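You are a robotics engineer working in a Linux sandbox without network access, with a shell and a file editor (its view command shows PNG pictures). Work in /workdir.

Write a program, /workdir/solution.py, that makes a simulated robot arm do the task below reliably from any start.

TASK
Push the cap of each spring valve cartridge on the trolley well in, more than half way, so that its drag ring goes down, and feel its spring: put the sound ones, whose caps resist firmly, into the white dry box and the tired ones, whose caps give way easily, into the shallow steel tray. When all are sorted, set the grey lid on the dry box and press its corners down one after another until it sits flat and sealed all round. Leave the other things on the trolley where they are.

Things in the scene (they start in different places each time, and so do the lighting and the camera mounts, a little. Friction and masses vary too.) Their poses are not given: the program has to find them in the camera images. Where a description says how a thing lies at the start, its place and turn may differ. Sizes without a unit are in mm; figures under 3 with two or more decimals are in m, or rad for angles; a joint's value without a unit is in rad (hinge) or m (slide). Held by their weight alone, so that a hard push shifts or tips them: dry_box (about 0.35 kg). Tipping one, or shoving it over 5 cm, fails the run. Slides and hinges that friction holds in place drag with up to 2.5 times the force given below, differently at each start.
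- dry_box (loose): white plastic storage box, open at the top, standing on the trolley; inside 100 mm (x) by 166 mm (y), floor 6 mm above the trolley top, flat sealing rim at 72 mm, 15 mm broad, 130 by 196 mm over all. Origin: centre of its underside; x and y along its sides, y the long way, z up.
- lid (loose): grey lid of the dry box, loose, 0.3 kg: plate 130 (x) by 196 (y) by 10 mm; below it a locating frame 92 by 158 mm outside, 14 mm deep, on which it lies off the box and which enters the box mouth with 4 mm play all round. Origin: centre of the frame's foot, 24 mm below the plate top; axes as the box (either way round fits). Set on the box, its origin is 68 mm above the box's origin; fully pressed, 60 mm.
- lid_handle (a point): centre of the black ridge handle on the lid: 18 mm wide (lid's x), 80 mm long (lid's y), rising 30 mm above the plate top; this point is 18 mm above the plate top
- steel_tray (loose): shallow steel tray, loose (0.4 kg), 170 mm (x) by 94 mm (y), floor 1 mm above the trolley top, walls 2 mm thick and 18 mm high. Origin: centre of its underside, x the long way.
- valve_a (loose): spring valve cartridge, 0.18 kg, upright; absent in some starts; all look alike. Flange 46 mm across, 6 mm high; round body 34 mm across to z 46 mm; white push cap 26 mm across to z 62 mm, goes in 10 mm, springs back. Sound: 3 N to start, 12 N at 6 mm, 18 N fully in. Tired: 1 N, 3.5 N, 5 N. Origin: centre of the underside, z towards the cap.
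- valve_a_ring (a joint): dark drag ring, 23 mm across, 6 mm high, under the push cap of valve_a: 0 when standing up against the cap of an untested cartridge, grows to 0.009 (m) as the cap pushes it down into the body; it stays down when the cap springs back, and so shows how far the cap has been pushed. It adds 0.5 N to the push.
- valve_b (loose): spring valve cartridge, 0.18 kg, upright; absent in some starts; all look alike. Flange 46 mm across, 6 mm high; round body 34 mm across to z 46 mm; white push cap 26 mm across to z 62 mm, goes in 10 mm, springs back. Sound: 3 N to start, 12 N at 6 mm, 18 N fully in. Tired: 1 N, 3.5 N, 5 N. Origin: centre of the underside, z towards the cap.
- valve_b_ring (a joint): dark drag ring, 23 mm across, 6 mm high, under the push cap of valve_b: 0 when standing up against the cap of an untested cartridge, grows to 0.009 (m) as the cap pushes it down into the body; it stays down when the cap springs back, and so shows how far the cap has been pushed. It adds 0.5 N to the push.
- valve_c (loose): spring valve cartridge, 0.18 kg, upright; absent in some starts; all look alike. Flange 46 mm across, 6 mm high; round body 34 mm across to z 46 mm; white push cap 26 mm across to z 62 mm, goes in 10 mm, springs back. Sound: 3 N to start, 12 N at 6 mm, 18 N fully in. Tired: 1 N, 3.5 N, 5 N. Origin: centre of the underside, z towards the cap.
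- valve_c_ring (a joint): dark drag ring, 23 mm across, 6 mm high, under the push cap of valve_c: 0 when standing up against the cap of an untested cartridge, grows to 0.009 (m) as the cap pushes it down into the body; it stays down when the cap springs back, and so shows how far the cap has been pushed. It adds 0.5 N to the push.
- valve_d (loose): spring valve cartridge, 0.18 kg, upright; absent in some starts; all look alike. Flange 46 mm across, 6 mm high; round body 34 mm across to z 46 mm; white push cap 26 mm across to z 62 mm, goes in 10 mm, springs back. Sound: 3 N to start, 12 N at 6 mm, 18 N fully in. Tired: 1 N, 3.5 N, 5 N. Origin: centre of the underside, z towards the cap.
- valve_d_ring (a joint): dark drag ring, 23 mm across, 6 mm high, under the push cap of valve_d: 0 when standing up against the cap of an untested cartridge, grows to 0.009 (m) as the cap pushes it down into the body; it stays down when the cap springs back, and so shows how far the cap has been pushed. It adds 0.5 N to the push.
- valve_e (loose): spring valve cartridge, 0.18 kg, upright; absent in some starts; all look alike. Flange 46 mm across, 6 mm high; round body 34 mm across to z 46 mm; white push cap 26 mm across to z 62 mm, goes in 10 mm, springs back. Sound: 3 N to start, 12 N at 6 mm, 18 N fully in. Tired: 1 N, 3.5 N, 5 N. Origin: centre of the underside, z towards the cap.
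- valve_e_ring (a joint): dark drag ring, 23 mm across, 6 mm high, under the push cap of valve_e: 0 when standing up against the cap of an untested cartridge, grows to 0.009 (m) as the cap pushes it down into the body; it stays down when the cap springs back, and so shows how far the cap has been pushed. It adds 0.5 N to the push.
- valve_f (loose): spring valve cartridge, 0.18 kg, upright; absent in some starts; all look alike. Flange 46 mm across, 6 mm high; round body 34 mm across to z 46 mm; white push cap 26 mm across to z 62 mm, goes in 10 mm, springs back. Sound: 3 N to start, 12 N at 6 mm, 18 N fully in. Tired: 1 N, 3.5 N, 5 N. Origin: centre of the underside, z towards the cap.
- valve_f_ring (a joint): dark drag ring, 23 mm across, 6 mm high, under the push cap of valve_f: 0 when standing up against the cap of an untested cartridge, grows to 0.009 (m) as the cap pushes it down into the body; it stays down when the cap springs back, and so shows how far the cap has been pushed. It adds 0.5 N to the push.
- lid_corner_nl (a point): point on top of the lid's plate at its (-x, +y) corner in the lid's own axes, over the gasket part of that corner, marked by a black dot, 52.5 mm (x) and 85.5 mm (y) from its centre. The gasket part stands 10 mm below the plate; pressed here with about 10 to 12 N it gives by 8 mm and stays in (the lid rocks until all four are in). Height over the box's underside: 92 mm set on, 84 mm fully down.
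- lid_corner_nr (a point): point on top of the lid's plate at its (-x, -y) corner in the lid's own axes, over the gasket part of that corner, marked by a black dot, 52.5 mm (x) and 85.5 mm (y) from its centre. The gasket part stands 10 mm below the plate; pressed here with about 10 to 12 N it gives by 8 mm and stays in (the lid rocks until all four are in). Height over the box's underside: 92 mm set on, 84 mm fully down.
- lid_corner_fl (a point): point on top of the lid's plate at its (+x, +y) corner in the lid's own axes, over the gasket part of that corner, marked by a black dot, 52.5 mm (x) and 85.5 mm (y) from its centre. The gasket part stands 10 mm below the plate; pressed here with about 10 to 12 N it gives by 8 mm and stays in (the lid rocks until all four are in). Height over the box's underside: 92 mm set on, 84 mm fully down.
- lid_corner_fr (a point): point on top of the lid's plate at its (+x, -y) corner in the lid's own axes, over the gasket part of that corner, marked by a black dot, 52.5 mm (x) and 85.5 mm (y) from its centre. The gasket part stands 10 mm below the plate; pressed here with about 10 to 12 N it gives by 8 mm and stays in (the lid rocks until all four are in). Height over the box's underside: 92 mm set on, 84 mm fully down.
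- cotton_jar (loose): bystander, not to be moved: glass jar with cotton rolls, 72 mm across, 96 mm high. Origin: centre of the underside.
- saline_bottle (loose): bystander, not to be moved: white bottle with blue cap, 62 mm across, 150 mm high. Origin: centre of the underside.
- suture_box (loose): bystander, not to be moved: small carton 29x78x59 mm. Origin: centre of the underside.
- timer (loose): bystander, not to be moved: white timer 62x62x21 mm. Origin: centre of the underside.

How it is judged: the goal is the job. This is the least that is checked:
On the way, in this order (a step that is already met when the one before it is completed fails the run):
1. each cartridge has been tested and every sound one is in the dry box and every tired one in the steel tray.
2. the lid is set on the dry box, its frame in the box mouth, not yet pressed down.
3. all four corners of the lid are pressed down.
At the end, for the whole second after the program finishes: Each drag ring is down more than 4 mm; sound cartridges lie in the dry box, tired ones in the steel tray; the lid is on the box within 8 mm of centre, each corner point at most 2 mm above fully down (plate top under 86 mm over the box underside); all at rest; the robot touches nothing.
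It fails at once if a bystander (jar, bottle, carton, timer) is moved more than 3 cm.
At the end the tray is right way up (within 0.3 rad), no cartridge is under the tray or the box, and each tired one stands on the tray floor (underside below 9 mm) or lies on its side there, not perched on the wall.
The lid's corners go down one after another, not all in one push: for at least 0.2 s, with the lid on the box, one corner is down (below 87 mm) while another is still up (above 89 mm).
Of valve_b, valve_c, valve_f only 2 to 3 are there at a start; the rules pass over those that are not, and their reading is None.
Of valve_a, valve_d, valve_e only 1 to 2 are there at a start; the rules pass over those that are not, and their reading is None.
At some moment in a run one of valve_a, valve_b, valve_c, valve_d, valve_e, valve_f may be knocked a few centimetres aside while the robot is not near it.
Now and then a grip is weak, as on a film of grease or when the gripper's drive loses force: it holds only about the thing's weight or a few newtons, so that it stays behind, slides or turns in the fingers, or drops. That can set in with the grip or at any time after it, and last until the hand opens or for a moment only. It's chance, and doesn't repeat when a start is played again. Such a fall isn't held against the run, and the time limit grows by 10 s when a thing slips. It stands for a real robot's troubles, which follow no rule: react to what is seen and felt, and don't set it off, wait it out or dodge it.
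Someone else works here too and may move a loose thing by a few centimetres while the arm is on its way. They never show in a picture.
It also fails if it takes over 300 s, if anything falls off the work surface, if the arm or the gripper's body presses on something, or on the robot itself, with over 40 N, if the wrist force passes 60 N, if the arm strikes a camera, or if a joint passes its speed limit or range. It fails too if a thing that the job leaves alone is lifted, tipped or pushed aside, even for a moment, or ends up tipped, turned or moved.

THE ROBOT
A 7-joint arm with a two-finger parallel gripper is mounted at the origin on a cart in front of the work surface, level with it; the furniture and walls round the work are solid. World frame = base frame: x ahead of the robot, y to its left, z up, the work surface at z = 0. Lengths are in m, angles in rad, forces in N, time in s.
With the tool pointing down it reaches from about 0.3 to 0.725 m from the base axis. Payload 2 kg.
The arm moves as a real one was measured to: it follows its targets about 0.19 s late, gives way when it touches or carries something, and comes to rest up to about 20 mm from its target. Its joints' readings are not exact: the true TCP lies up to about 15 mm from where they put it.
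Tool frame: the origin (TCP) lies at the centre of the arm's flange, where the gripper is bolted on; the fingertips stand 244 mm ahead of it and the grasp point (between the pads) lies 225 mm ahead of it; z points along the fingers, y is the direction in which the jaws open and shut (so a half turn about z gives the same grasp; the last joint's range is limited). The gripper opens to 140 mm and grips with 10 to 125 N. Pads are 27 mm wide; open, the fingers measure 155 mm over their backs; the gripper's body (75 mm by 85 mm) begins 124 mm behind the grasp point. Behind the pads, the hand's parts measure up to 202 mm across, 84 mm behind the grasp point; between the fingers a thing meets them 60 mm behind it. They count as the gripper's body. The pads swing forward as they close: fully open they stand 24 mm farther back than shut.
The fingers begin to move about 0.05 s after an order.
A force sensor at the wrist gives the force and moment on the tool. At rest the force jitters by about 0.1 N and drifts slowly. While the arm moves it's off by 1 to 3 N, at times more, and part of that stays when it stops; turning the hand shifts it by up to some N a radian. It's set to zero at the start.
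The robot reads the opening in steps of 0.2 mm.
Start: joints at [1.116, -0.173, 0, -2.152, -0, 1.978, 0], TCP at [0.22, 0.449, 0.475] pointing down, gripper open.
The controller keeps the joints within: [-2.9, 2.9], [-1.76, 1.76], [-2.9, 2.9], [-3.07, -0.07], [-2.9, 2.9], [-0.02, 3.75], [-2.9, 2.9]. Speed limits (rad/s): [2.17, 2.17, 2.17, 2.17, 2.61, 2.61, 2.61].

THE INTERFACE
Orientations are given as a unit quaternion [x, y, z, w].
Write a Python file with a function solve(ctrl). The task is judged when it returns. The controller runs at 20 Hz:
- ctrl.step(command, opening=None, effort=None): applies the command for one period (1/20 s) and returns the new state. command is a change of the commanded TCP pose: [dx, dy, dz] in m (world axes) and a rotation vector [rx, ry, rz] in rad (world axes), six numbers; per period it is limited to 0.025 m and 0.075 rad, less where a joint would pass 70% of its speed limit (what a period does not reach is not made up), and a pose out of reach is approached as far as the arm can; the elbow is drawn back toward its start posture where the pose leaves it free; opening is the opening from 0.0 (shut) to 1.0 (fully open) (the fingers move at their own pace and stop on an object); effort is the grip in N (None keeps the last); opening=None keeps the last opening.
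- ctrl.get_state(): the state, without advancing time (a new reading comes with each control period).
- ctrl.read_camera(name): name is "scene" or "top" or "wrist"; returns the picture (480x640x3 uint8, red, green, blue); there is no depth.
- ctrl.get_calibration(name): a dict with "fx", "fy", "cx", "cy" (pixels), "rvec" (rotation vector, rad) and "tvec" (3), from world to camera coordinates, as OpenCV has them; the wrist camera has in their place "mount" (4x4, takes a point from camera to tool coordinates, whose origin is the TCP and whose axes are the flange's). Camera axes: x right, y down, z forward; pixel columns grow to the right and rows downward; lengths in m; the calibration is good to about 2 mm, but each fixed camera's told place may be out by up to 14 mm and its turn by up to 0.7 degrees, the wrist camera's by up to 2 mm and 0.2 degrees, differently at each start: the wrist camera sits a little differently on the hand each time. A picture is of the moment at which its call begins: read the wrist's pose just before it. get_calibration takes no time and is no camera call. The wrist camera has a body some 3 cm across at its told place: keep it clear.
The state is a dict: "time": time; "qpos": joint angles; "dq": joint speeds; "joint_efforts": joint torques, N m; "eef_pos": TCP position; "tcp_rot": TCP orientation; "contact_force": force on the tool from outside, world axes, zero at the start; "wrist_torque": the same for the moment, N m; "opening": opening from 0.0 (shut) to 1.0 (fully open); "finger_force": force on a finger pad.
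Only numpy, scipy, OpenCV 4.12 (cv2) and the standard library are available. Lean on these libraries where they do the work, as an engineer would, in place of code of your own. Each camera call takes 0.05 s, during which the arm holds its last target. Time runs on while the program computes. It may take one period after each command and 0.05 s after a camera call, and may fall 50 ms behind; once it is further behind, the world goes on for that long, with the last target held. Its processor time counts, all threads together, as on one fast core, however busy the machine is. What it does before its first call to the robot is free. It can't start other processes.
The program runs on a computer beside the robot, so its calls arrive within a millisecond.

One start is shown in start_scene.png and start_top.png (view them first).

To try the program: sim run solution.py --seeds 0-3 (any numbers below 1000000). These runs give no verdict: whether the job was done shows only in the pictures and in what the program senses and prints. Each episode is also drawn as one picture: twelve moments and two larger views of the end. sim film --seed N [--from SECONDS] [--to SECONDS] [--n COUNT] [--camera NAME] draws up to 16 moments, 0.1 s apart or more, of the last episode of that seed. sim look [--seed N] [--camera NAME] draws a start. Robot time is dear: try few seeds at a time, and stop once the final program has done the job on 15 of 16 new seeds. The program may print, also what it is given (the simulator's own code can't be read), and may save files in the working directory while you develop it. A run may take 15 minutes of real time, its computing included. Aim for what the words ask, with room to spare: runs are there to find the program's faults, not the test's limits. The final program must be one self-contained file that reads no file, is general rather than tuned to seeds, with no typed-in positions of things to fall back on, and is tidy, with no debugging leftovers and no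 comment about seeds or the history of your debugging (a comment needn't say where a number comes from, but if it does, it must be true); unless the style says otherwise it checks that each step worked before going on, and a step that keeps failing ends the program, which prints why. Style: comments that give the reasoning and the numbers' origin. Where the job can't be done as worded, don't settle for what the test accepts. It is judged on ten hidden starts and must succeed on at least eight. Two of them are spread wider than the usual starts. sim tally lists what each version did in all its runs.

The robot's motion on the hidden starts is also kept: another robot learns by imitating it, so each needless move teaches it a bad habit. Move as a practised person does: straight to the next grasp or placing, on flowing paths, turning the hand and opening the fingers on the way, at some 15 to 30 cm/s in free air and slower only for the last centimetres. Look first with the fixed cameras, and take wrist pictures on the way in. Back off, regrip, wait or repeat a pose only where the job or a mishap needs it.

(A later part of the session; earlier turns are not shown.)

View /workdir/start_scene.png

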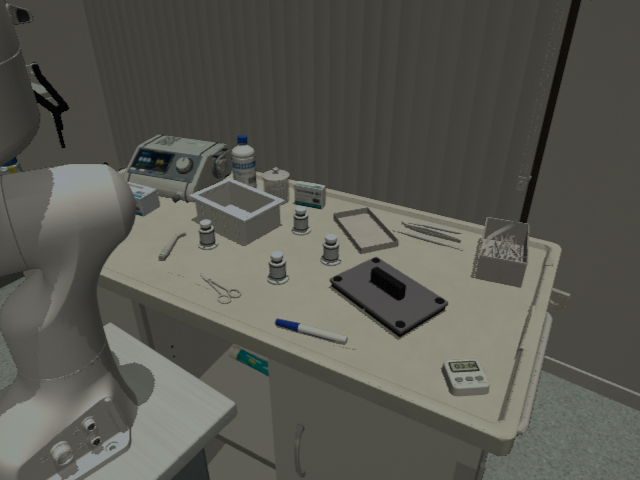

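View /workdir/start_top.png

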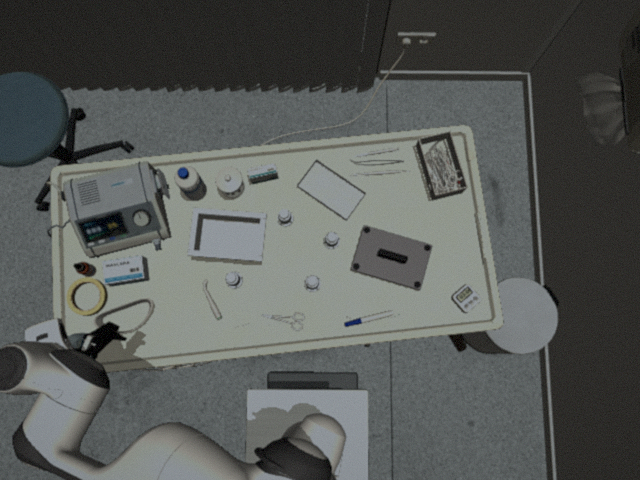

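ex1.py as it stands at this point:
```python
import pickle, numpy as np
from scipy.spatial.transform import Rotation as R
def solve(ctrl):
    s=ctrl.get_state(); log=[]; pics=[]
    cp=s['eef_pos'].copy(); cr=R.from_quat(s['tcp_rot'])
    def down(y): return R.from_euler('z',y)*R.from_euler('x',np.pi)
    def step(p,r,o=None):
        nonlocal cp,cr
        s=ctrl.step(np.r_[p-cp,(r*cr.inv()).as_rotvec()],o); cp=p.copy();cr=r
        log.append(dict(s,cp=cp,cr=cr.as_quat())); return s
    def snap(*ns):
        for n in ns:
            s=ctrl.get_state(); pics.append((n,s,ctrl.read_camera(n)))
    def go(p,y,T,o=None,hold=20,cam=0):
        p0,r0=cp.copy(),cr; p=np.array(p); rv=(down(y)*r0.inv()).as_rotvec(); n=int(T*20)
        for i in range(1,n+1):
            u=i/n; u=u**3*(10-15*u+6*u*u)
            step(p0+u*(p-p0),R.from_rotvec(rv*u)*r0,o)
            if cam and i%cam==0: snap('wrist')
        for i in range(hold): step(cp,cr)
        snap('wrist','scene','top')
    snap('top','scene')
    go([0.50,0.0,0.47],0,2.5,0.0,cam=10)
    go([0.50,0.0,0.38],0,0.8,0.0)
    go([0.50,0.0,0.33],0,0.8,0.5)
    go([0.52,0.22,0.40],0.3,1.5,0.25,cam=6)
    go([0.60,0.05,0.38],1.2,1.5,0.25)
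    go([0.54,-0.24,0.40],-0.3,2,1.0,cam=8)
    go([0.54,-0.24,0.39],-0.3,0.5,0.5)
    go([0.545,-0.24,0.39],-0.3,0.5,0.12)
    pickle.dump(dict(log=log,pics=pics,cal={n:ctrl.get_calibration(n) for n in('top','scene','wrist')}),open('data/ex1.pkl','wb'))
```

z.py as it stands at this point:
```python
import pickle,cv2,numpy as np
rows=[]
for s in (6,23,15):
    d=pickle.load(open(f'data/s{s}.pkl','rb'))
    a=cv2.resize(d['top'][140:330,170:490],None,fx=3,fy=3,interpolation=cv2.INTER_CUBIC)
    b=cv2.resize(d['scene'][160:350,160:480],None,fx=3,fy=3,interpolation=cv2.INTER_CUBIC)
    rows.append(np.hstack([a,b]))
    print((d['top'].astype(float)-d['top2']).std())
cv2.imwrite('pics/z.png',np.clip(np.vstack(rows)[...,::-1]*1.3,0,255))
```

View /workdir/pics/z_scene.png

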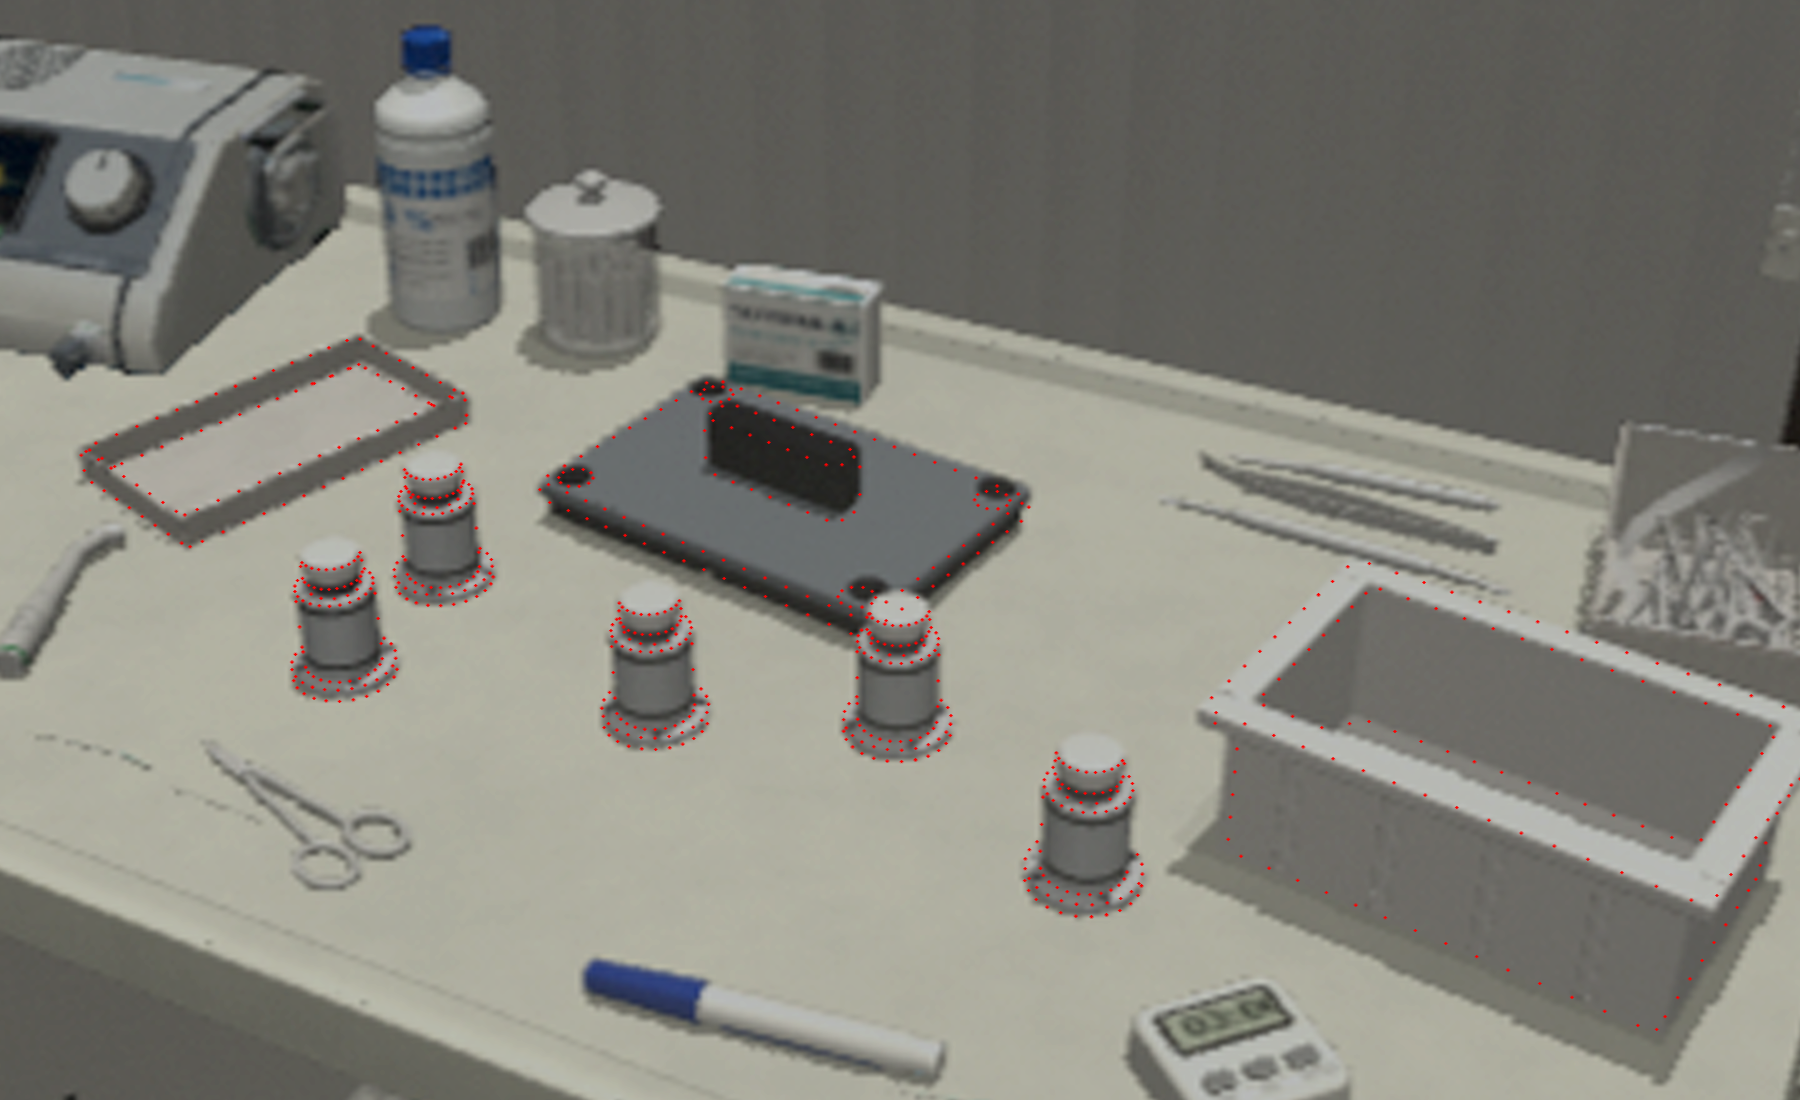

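```bash
cd /workdir; cat > id.py <<'E'
import pickle,numpy as np
from scipy.spatial.transform import Rotation as R
from scipy.optimize import least_squares
np.set_printoptions(precision=3,suppress=True,linewidth=200)
DH=[(0,.333,0),(0,0,-1),(0,.316,1),(.0825,0,1),(-.0825,.384,-1),(0,0,1),(.088,.107,1)]
def fk(q):
    T=np.eye(4);ax=[];o=[]
    for (a,d,al),t in zip(DH,q):
        A=np.eye(4);A[:3,:3]=R.from_euler('XZ',[al*np.pi/2,t]).as_matrix();A[:3,3]=[a,0,0];A[:3,3]+=A[:3,2]*d
        T=T@A;ax.append(T[:3,2]);o.append(T[:3,3])
    ax=np.array(ax);return T,np.vstack([np.cross(ax,T[:3,3]-np.array(o)).T,ax.T])
if __name__=='__main__':
    L=pickle.load(open('data/ex1.pkl','rb'))['log']
    for l in L[::100]:
        T,J=fk(l['qpos']);print(T[:3,3]-l['eef_pos'],(R.from_matrix(T[:3,:3])*R.from_quat(l['tcp_rot']).inv()).as_rotvec(),l['qpos'])
    t=np.array([l['time'] for l in L]);cp=np.array([l['cp'] for l in L]);p=np.array([l['eef_pos'] for l in L])
    tt=np.arange(0,t[-1],.005); u=cp[np.minimum(np.searchsorted(t-.05,tt,'right')-1,len(t)-1).clip(0)]
    from scipy.signal import lsim
    for k in range(3):
        def f(x):
            y=lsim(([1],[1/x[1]**2,2*x[2]/x[1],1]),u[:,k]-u[0,k],tt)[1]+u[0,k]
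            return np.interp(t-x[0],tt,y)+x[3]-p[:,k]
        r=least_squares(f,[.03,10,.8,0]);print(k,r.x,r.fun.std())
    E=[];V=[]
    for l in L:
        T,J=fk(l['qpos']);e=np.r_[l['cp']-l['eef_pos'],(R.from_quat(l['cr'])*R.from_quat(l['tcp_rot']).inv()).as_rotvec()]
        E.append((e,J));V.append(l['dq'])
    V=np.array(V)
    A=np.vstack([np.hstack([J*v,J*np.tanh(v/.02),J]) for (e,J),v in zip(E,V)]);b=np.hstack([e for e,J in E]);w=np.tile([1,1,1,.3,.3,.3],len(E))
    x=np.linalg.lstsq(np.vstack([A*w[:,None],np.eye(21)*.05]),np.r_[b*w,np.zeros(21)],rcond=None)[0];print(x.reshape(3,7))
E
python3 id.py
cat > t2.py <<'E'
exec(open('dv.py').read())
VALVE = Shape([disc(23, 0, 6, 0.85), disc(17, 6, 46, 0.85), disc(11.5, 46, 52, 0.3, sides=12),disc(13, 52, 62, 1.1),disc(17.4,8,11,.3),disc(17.4,39,42,.3)],4)
N=[3,4,5,4,3,3,5,5,5,5,3,4,4,5,4,4,5,3,4,5,4,4,5,4]
def tmpl(th,v,blur):
    c=np.round(v.project(th.to_world(np.array([0,0,.04])))).astype(int); h=13
    g=(np.arange(-h*2,h*2+2)-.5)/2; px=np.stack(np.meshgrid(g,g),-1).reshape(-1,2)+c
    d,f=th.shape.cast(th.to_own(v.pos),v.rays(px)@th.rot)
    up=np.maximum(th.shape.normals@th.rot[2],0)
    sh=np.where(np.isinf(d),1,(th.shape.albedos*(.5+.5*up))[f]).reshape(len(g),-1).astype('f4')
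    return c,h,np.log(cv2.GaussianBlur(cv2.resize(sh,None,fx=.5,fy=.5,interpolation=cv2.INTER_AREA),(0,0),blur))
def lap(a,s1,s2): return cv2.GaussianBlur(a,(0,0),s1)-cv2.GaussianBlur(a,(0,0),s2)
for mode in('dog','dogsat','grad'):
  print(mode);gaps=[]
  for s in range(24):
    d=pickle.load(open(f'data/s{s}.pkl','rb')); v=fixed(d['top'],d['cal_top']); out=[]
    def F(a):
        if mode=='dog': return lap(a,.6,2)
        if mode=='dogsat': return np.tanh(lap(a,.6,2)/.05)
        g=np.dstack([cv2.Sobel(cv2.GaussianBlur(a,(0,0),.6),-1,*k,scale=3/8) for k in((1,0),(0,1))]); return g/np.sqrt((g*g).sum(-1,keepdims=True)+.15**2)
    I=F(v.log)
    for x in np.arange(.36,.75,.11):
      for y in np.arange(-.44,.45,.11):
        th=Thing(VALVE,[x,y,0]);c,h,T=tmpl(th,v,.8);T=F(T);r=24
        m=cv2.matchTemplate(I[c[1]-h-r:c[1]+h+r+1,c[0]-h-r:c[0]+h+r+1],T[2:-2,2:-2],cv2.TM_CCORR_NORMED)[2:-2,2:-2]
        for i,j in zip(*np.nonzero((m==ndimage.maximum_filter(m,11))&(m>.25))):
            ray=v.rays(np.array([v.project(th.pos+[0,0,.04])+[j-r,i-r]]))[0];p=v.pos+ray*(.04-v.pos[2])/ray[2]
            if np.hypot(*p[:2])<.76 and p[0]>.32: out.append((m[i,j],p))
    u=[]
    for a in sorted(out,key=lambda a:-a[0]):
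        if all(np.linalg.norm(a[1]-b[1])>.03 for b in u):u.append(a)
    print(s,' '.join('%.2f'%a[0] for a in u[:N[s]]),'|',' '.join('%.2f%s'%(a[0],(a[1][:2]*100).round()) for a in u[N[s]:N[s]+2]))
E
python3 t2.py
```

```text
[-0. -0. -0.] [-0. -0. -0.] [ 1.116 -0.171  0.    -2.153  0.     1.978  0.   ]
[-0. -0. -0.] [-0. -0. -0.] [ 0.185 -0.073 -0.179 -2.298 -0.035  2.213  0.041]
[ 0.  0. -0.] [-0. -0.  0.] [ 0.312  0.067  0.077 -2.085 -0.009  2.17   0.058]
[ 0. -0. -0.] [-0.  0.  0.] [-0.236  0.155 -0.19  -1.977  0.032  2.144 -0.164]
0 [-0.083  9.967  1.49  -0.002] 0.003968623071582232
1 [ 0.117 10.092  0.507  0.   ] 0.002537817252001251
2 [ 0.195 19.199  0.606 -0.003] 0.001729245898832925
[[ 0.125  0.189  0.235  0.191  0.119  0.228  0.18 ]
 [ 0.006  0.011  0.001  0.01   0.018  0.018  0.031]
 [-0.008 -0.     0.007  0.011 -0.001 -0.014  0.004]]
dog
0 0.77 0.76 0.74 | 0.50[ 46. -18.] 0.47[ 43. -30.]
1 0.75 0.71 0.66 0.65 | 0.51[62.  6.] 0.48[46. 11.]
2 0.81 0.80 0.79 0.77 0.71 | 0.51[72. 10.] 0.50[75.  7.]
3 0.77 0.73 0.70 0.70 | 0.55[51. 27.] 0.51[64. -5.]
4 0.84 0.80 0.79 | 0.54[74. 13.] 0.52[70. -5.]
5 0.83 0.83 0.82 | 0.57[73. 11.] 0.56[71. 14.]
6 0.84 0.83 0.82 0.81 0.79 | 0.51[74. 11.] 0.49[69. -6.]
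7 0.82 0.81 0.80 0.79 0.79 | 0.50[74. 13.] 0.48[60.  2.]
8 0.86 0.85 0.80 0.79 0.77 | 0.58[ 52. -18.] 0.56[74. 14.]
9 0.85 0.79 0.76 0.74 0.69 | 0.50[ 63. -10.] 0.48[48. 20.]
10 0.79 0.74 0.74 | 0.49[45. 34.] 0.48[ 65. -25.]
11 0.86 0.83 0.80 0.79 | 0.56[73. 16.] 0.52[52. 16.]
12 0.84 0.78 0.75 0.71 | 0.49[ 59. -30.] 0.47[71.  5.]
13 0.82 0.80 0.76 0.76 0.65 | 0.56[61. -6.] 0.52[ 54. -25.]
14 0.74 0.73 0.71 0.66 | 0.50[33. 44.] 0.49[53. 13.]
15 0.79 0.78 0.75 0.69 | 0.49[73. 15.] 0.48[59. -6.]
16 0.86 0.82 0.82 0.80 0.80 | 0.53[75.  9.] 0.51[61. 25.]
17 0.79 0.72 0.69 | 0.52[42. 16.] 0.50[53. 29.]
18 0.83 0.81 0.80 0.71 | 0.52[76.  8.] 0.49[ 46. -25.]
19 0.77 0.72 0.66 0.60 0.57 | 0.50[49. -2.] 0.48[ 69. -25.]
20 0.73 0.72 0.71 0.68 | 0.47[67. -3.] 0.47[49. 20.]
21 0.81 0.80 0.77 0.70 | 0.54[70. 13.] 0.53[73.  9.]
22 0.82 0.79 0.78 0.78 0.75 | 0.57[73. 12.] 0.51[50. 17.]
23 0.74 0.73 0.70 0.59 | 0.51[52. 28.] 0.49[56. -0.]
dogsat
0 0.71 0.69 0.61 | 0.45[35. 45.] 0.43[59. -2.]
1 0.72 0.64 0.61 0.60 | 0.45[ 60. -16.] 0.42[62.  6.]
2 0.72 0.68 0.66 0.64 0.61 | 0.46[70. 21.] 0.45[48. 15.]
3 0.63 0.63 0.62 0.59 | 0.47[ 52. -23.] 0.46[57.  9.]
4 0.73 0.72 0.69 | 0.52[74. 14.] 0.44[64.  6.]
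5 0.74 0.72 0.72 | 0.43[35. 43.] 0.41[46. 17.]
6 0.77 0.76 0.72 0.72 0.69 | 0.42[ 53. -27.] 0.42[63.  0.]
7 0.78 0.71 0.70 0.69 0.68 | 0.42[62.  5.] 0.42[58. 47.]
8 0.77 0.75 0.73 0.69 0.68 | 0.51[ 52. -18.] 0.49[74. 14.]
9 0.68 0.62 0.61 0.61 0.52 | 0.45[ 54. -26.] 0.43[38. 43.]
10 0.72 0.69 0.66 | 0.43[74. 16.] 0.39[36. 44.]
11 0.75 0.74 0.71 0.69 | 0.46[73. 16.] 0.46[ 49. -23.]
12 0.72 0.70 0.68 0.61 | 0.45[ 65. -24.] 0.40[55. 48.]
13 0.73 0.66 0.65 0.61 0.60 | 0.50[ 54. -25.] 0.48[61. -6.]
14 0.75 0.74 0.74 0.70 | 0.49[53. 13.] 0.40[33. 44.]
15 0.70 0.68 0.67 0.51 | 0.46[62. -4.] 0.44[73. 15.]
16 0.83 0.76 0.72 0.72 0.65 | 0.41[61.  2.] 0.40[60. -4.]
17 0.76 0.67 0.63 | 0.45[42. 16.] 0.44[55. 16.]
18 0.75 0.71 0.69 0.68 | 0.43[71. 20.] 0.43[73. 18.]
19 0.71 0.67 0.66 0.65 0.65 | 0.52[ 59. -18.] 0.42[63.  1.]
20 0.65 0.63 0.57 0.56 | 0.44[38. 45.] 0.44[49. 20.]
21 0.72 0.71 0.68 0.60 | 0.44[71. 13.] 0.40[72. 24.]
22 0.76 0.75 0.74 0.70 0.69 | 0.48[73. 12.] 0.44[50. 17.]
23 0.62 0.62 0.58 0.46 | 0.45[56.  0.] 0.45[57.  5.]
grad
0 0.89 0.87 0.83 | 0.59[73. 13.] 0.57[ 62. -20.]
1 0.80 0.72 0.68 0.63 | 0.59[73. 12.] 0.57[37. 42.]
2 0.82 0.81 0.76 0.76 0.71 | 0.58[ 64. -25.] 0.57[ 51. -40.]
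3 0.80 0.79 0.77 0.76 | 0.64[51. 27.] 0.60[ 63. -10.]
4 0.84 0.82 0.77 | 0.67[74. 14.] 0.59[69. -4.]
5 0.87 0.84 0.83 | 0.59[73. 11.] 0.58[46. 27.]
6 0.89 0.88 0.87 0.86 0.83 | 0.66[74. 11.] 0.62[75.  8.]
7 0.86 0.85 0.85 0.83 0.83 | 0.58[74. 13.] 0.57[71.  3.]
8 0.89 0.86 0.85 0.84 0.84 | 0.62[74. 14.] 0.59[ 52. -18.]
9 0.89 0.86 0.85 0.84 0.79 | 0.63[75. 12.] 0.57[ 54. -26.]
10 0.78 0.77 0.71 | 0.57[46. 33.] 0.56[74. 15.]
11 0.84 0.84 0.83 0.81 | 0.64[73. 16.] 0.59[75. 12.]
12 0.87 0.77 0.74 0.69 | 0.61[71.  9.] 0.60[49. 35.]
13 0.82 0.79 0.79 0.74 0.68 | 0.57[57. 34.] 0.54[ 54. -25.]
14 0.82 0.82 0.79 0.77 | 0.56[ 57. -36.] 0.53[73. 14.]
15 0.82 0.80 0.79 0.68 | 0.66[74. 15.] 0.59[70. -6.]
16 0.91 0.89 0.87 0.87 0.87 | 0.61[73. 13.] 0.59[75.  9.]
17 0.88 0.84 0.79 | 0.61[72.  9.] 0.60[72. 13.]
18 0.84 0.80 0.79 0.76 | 0.58[ 49. -35.] 0.57[ 63. -19.]
19 0.80 0.74 0.68 0.68 0.66 | 0.56[ 62. -25.] 0.54[ 69. -23.]
20 0.85 0.84 0.83 0.78 | 0.58[67. -3.] 0.55[68.  1.]
21 0.82 0.80 0.74 0.71 | 0.61[71. 13.] 0.58[73.  9.]
22 0.89 0.86 0.82 0.82 0.82 | 0.67[73. 12.] 0.55[69.  6.]
23 0.66 0.66 0.58 0.57 | 0.56[51. 28.] 0.54[ 45. -10.]
```

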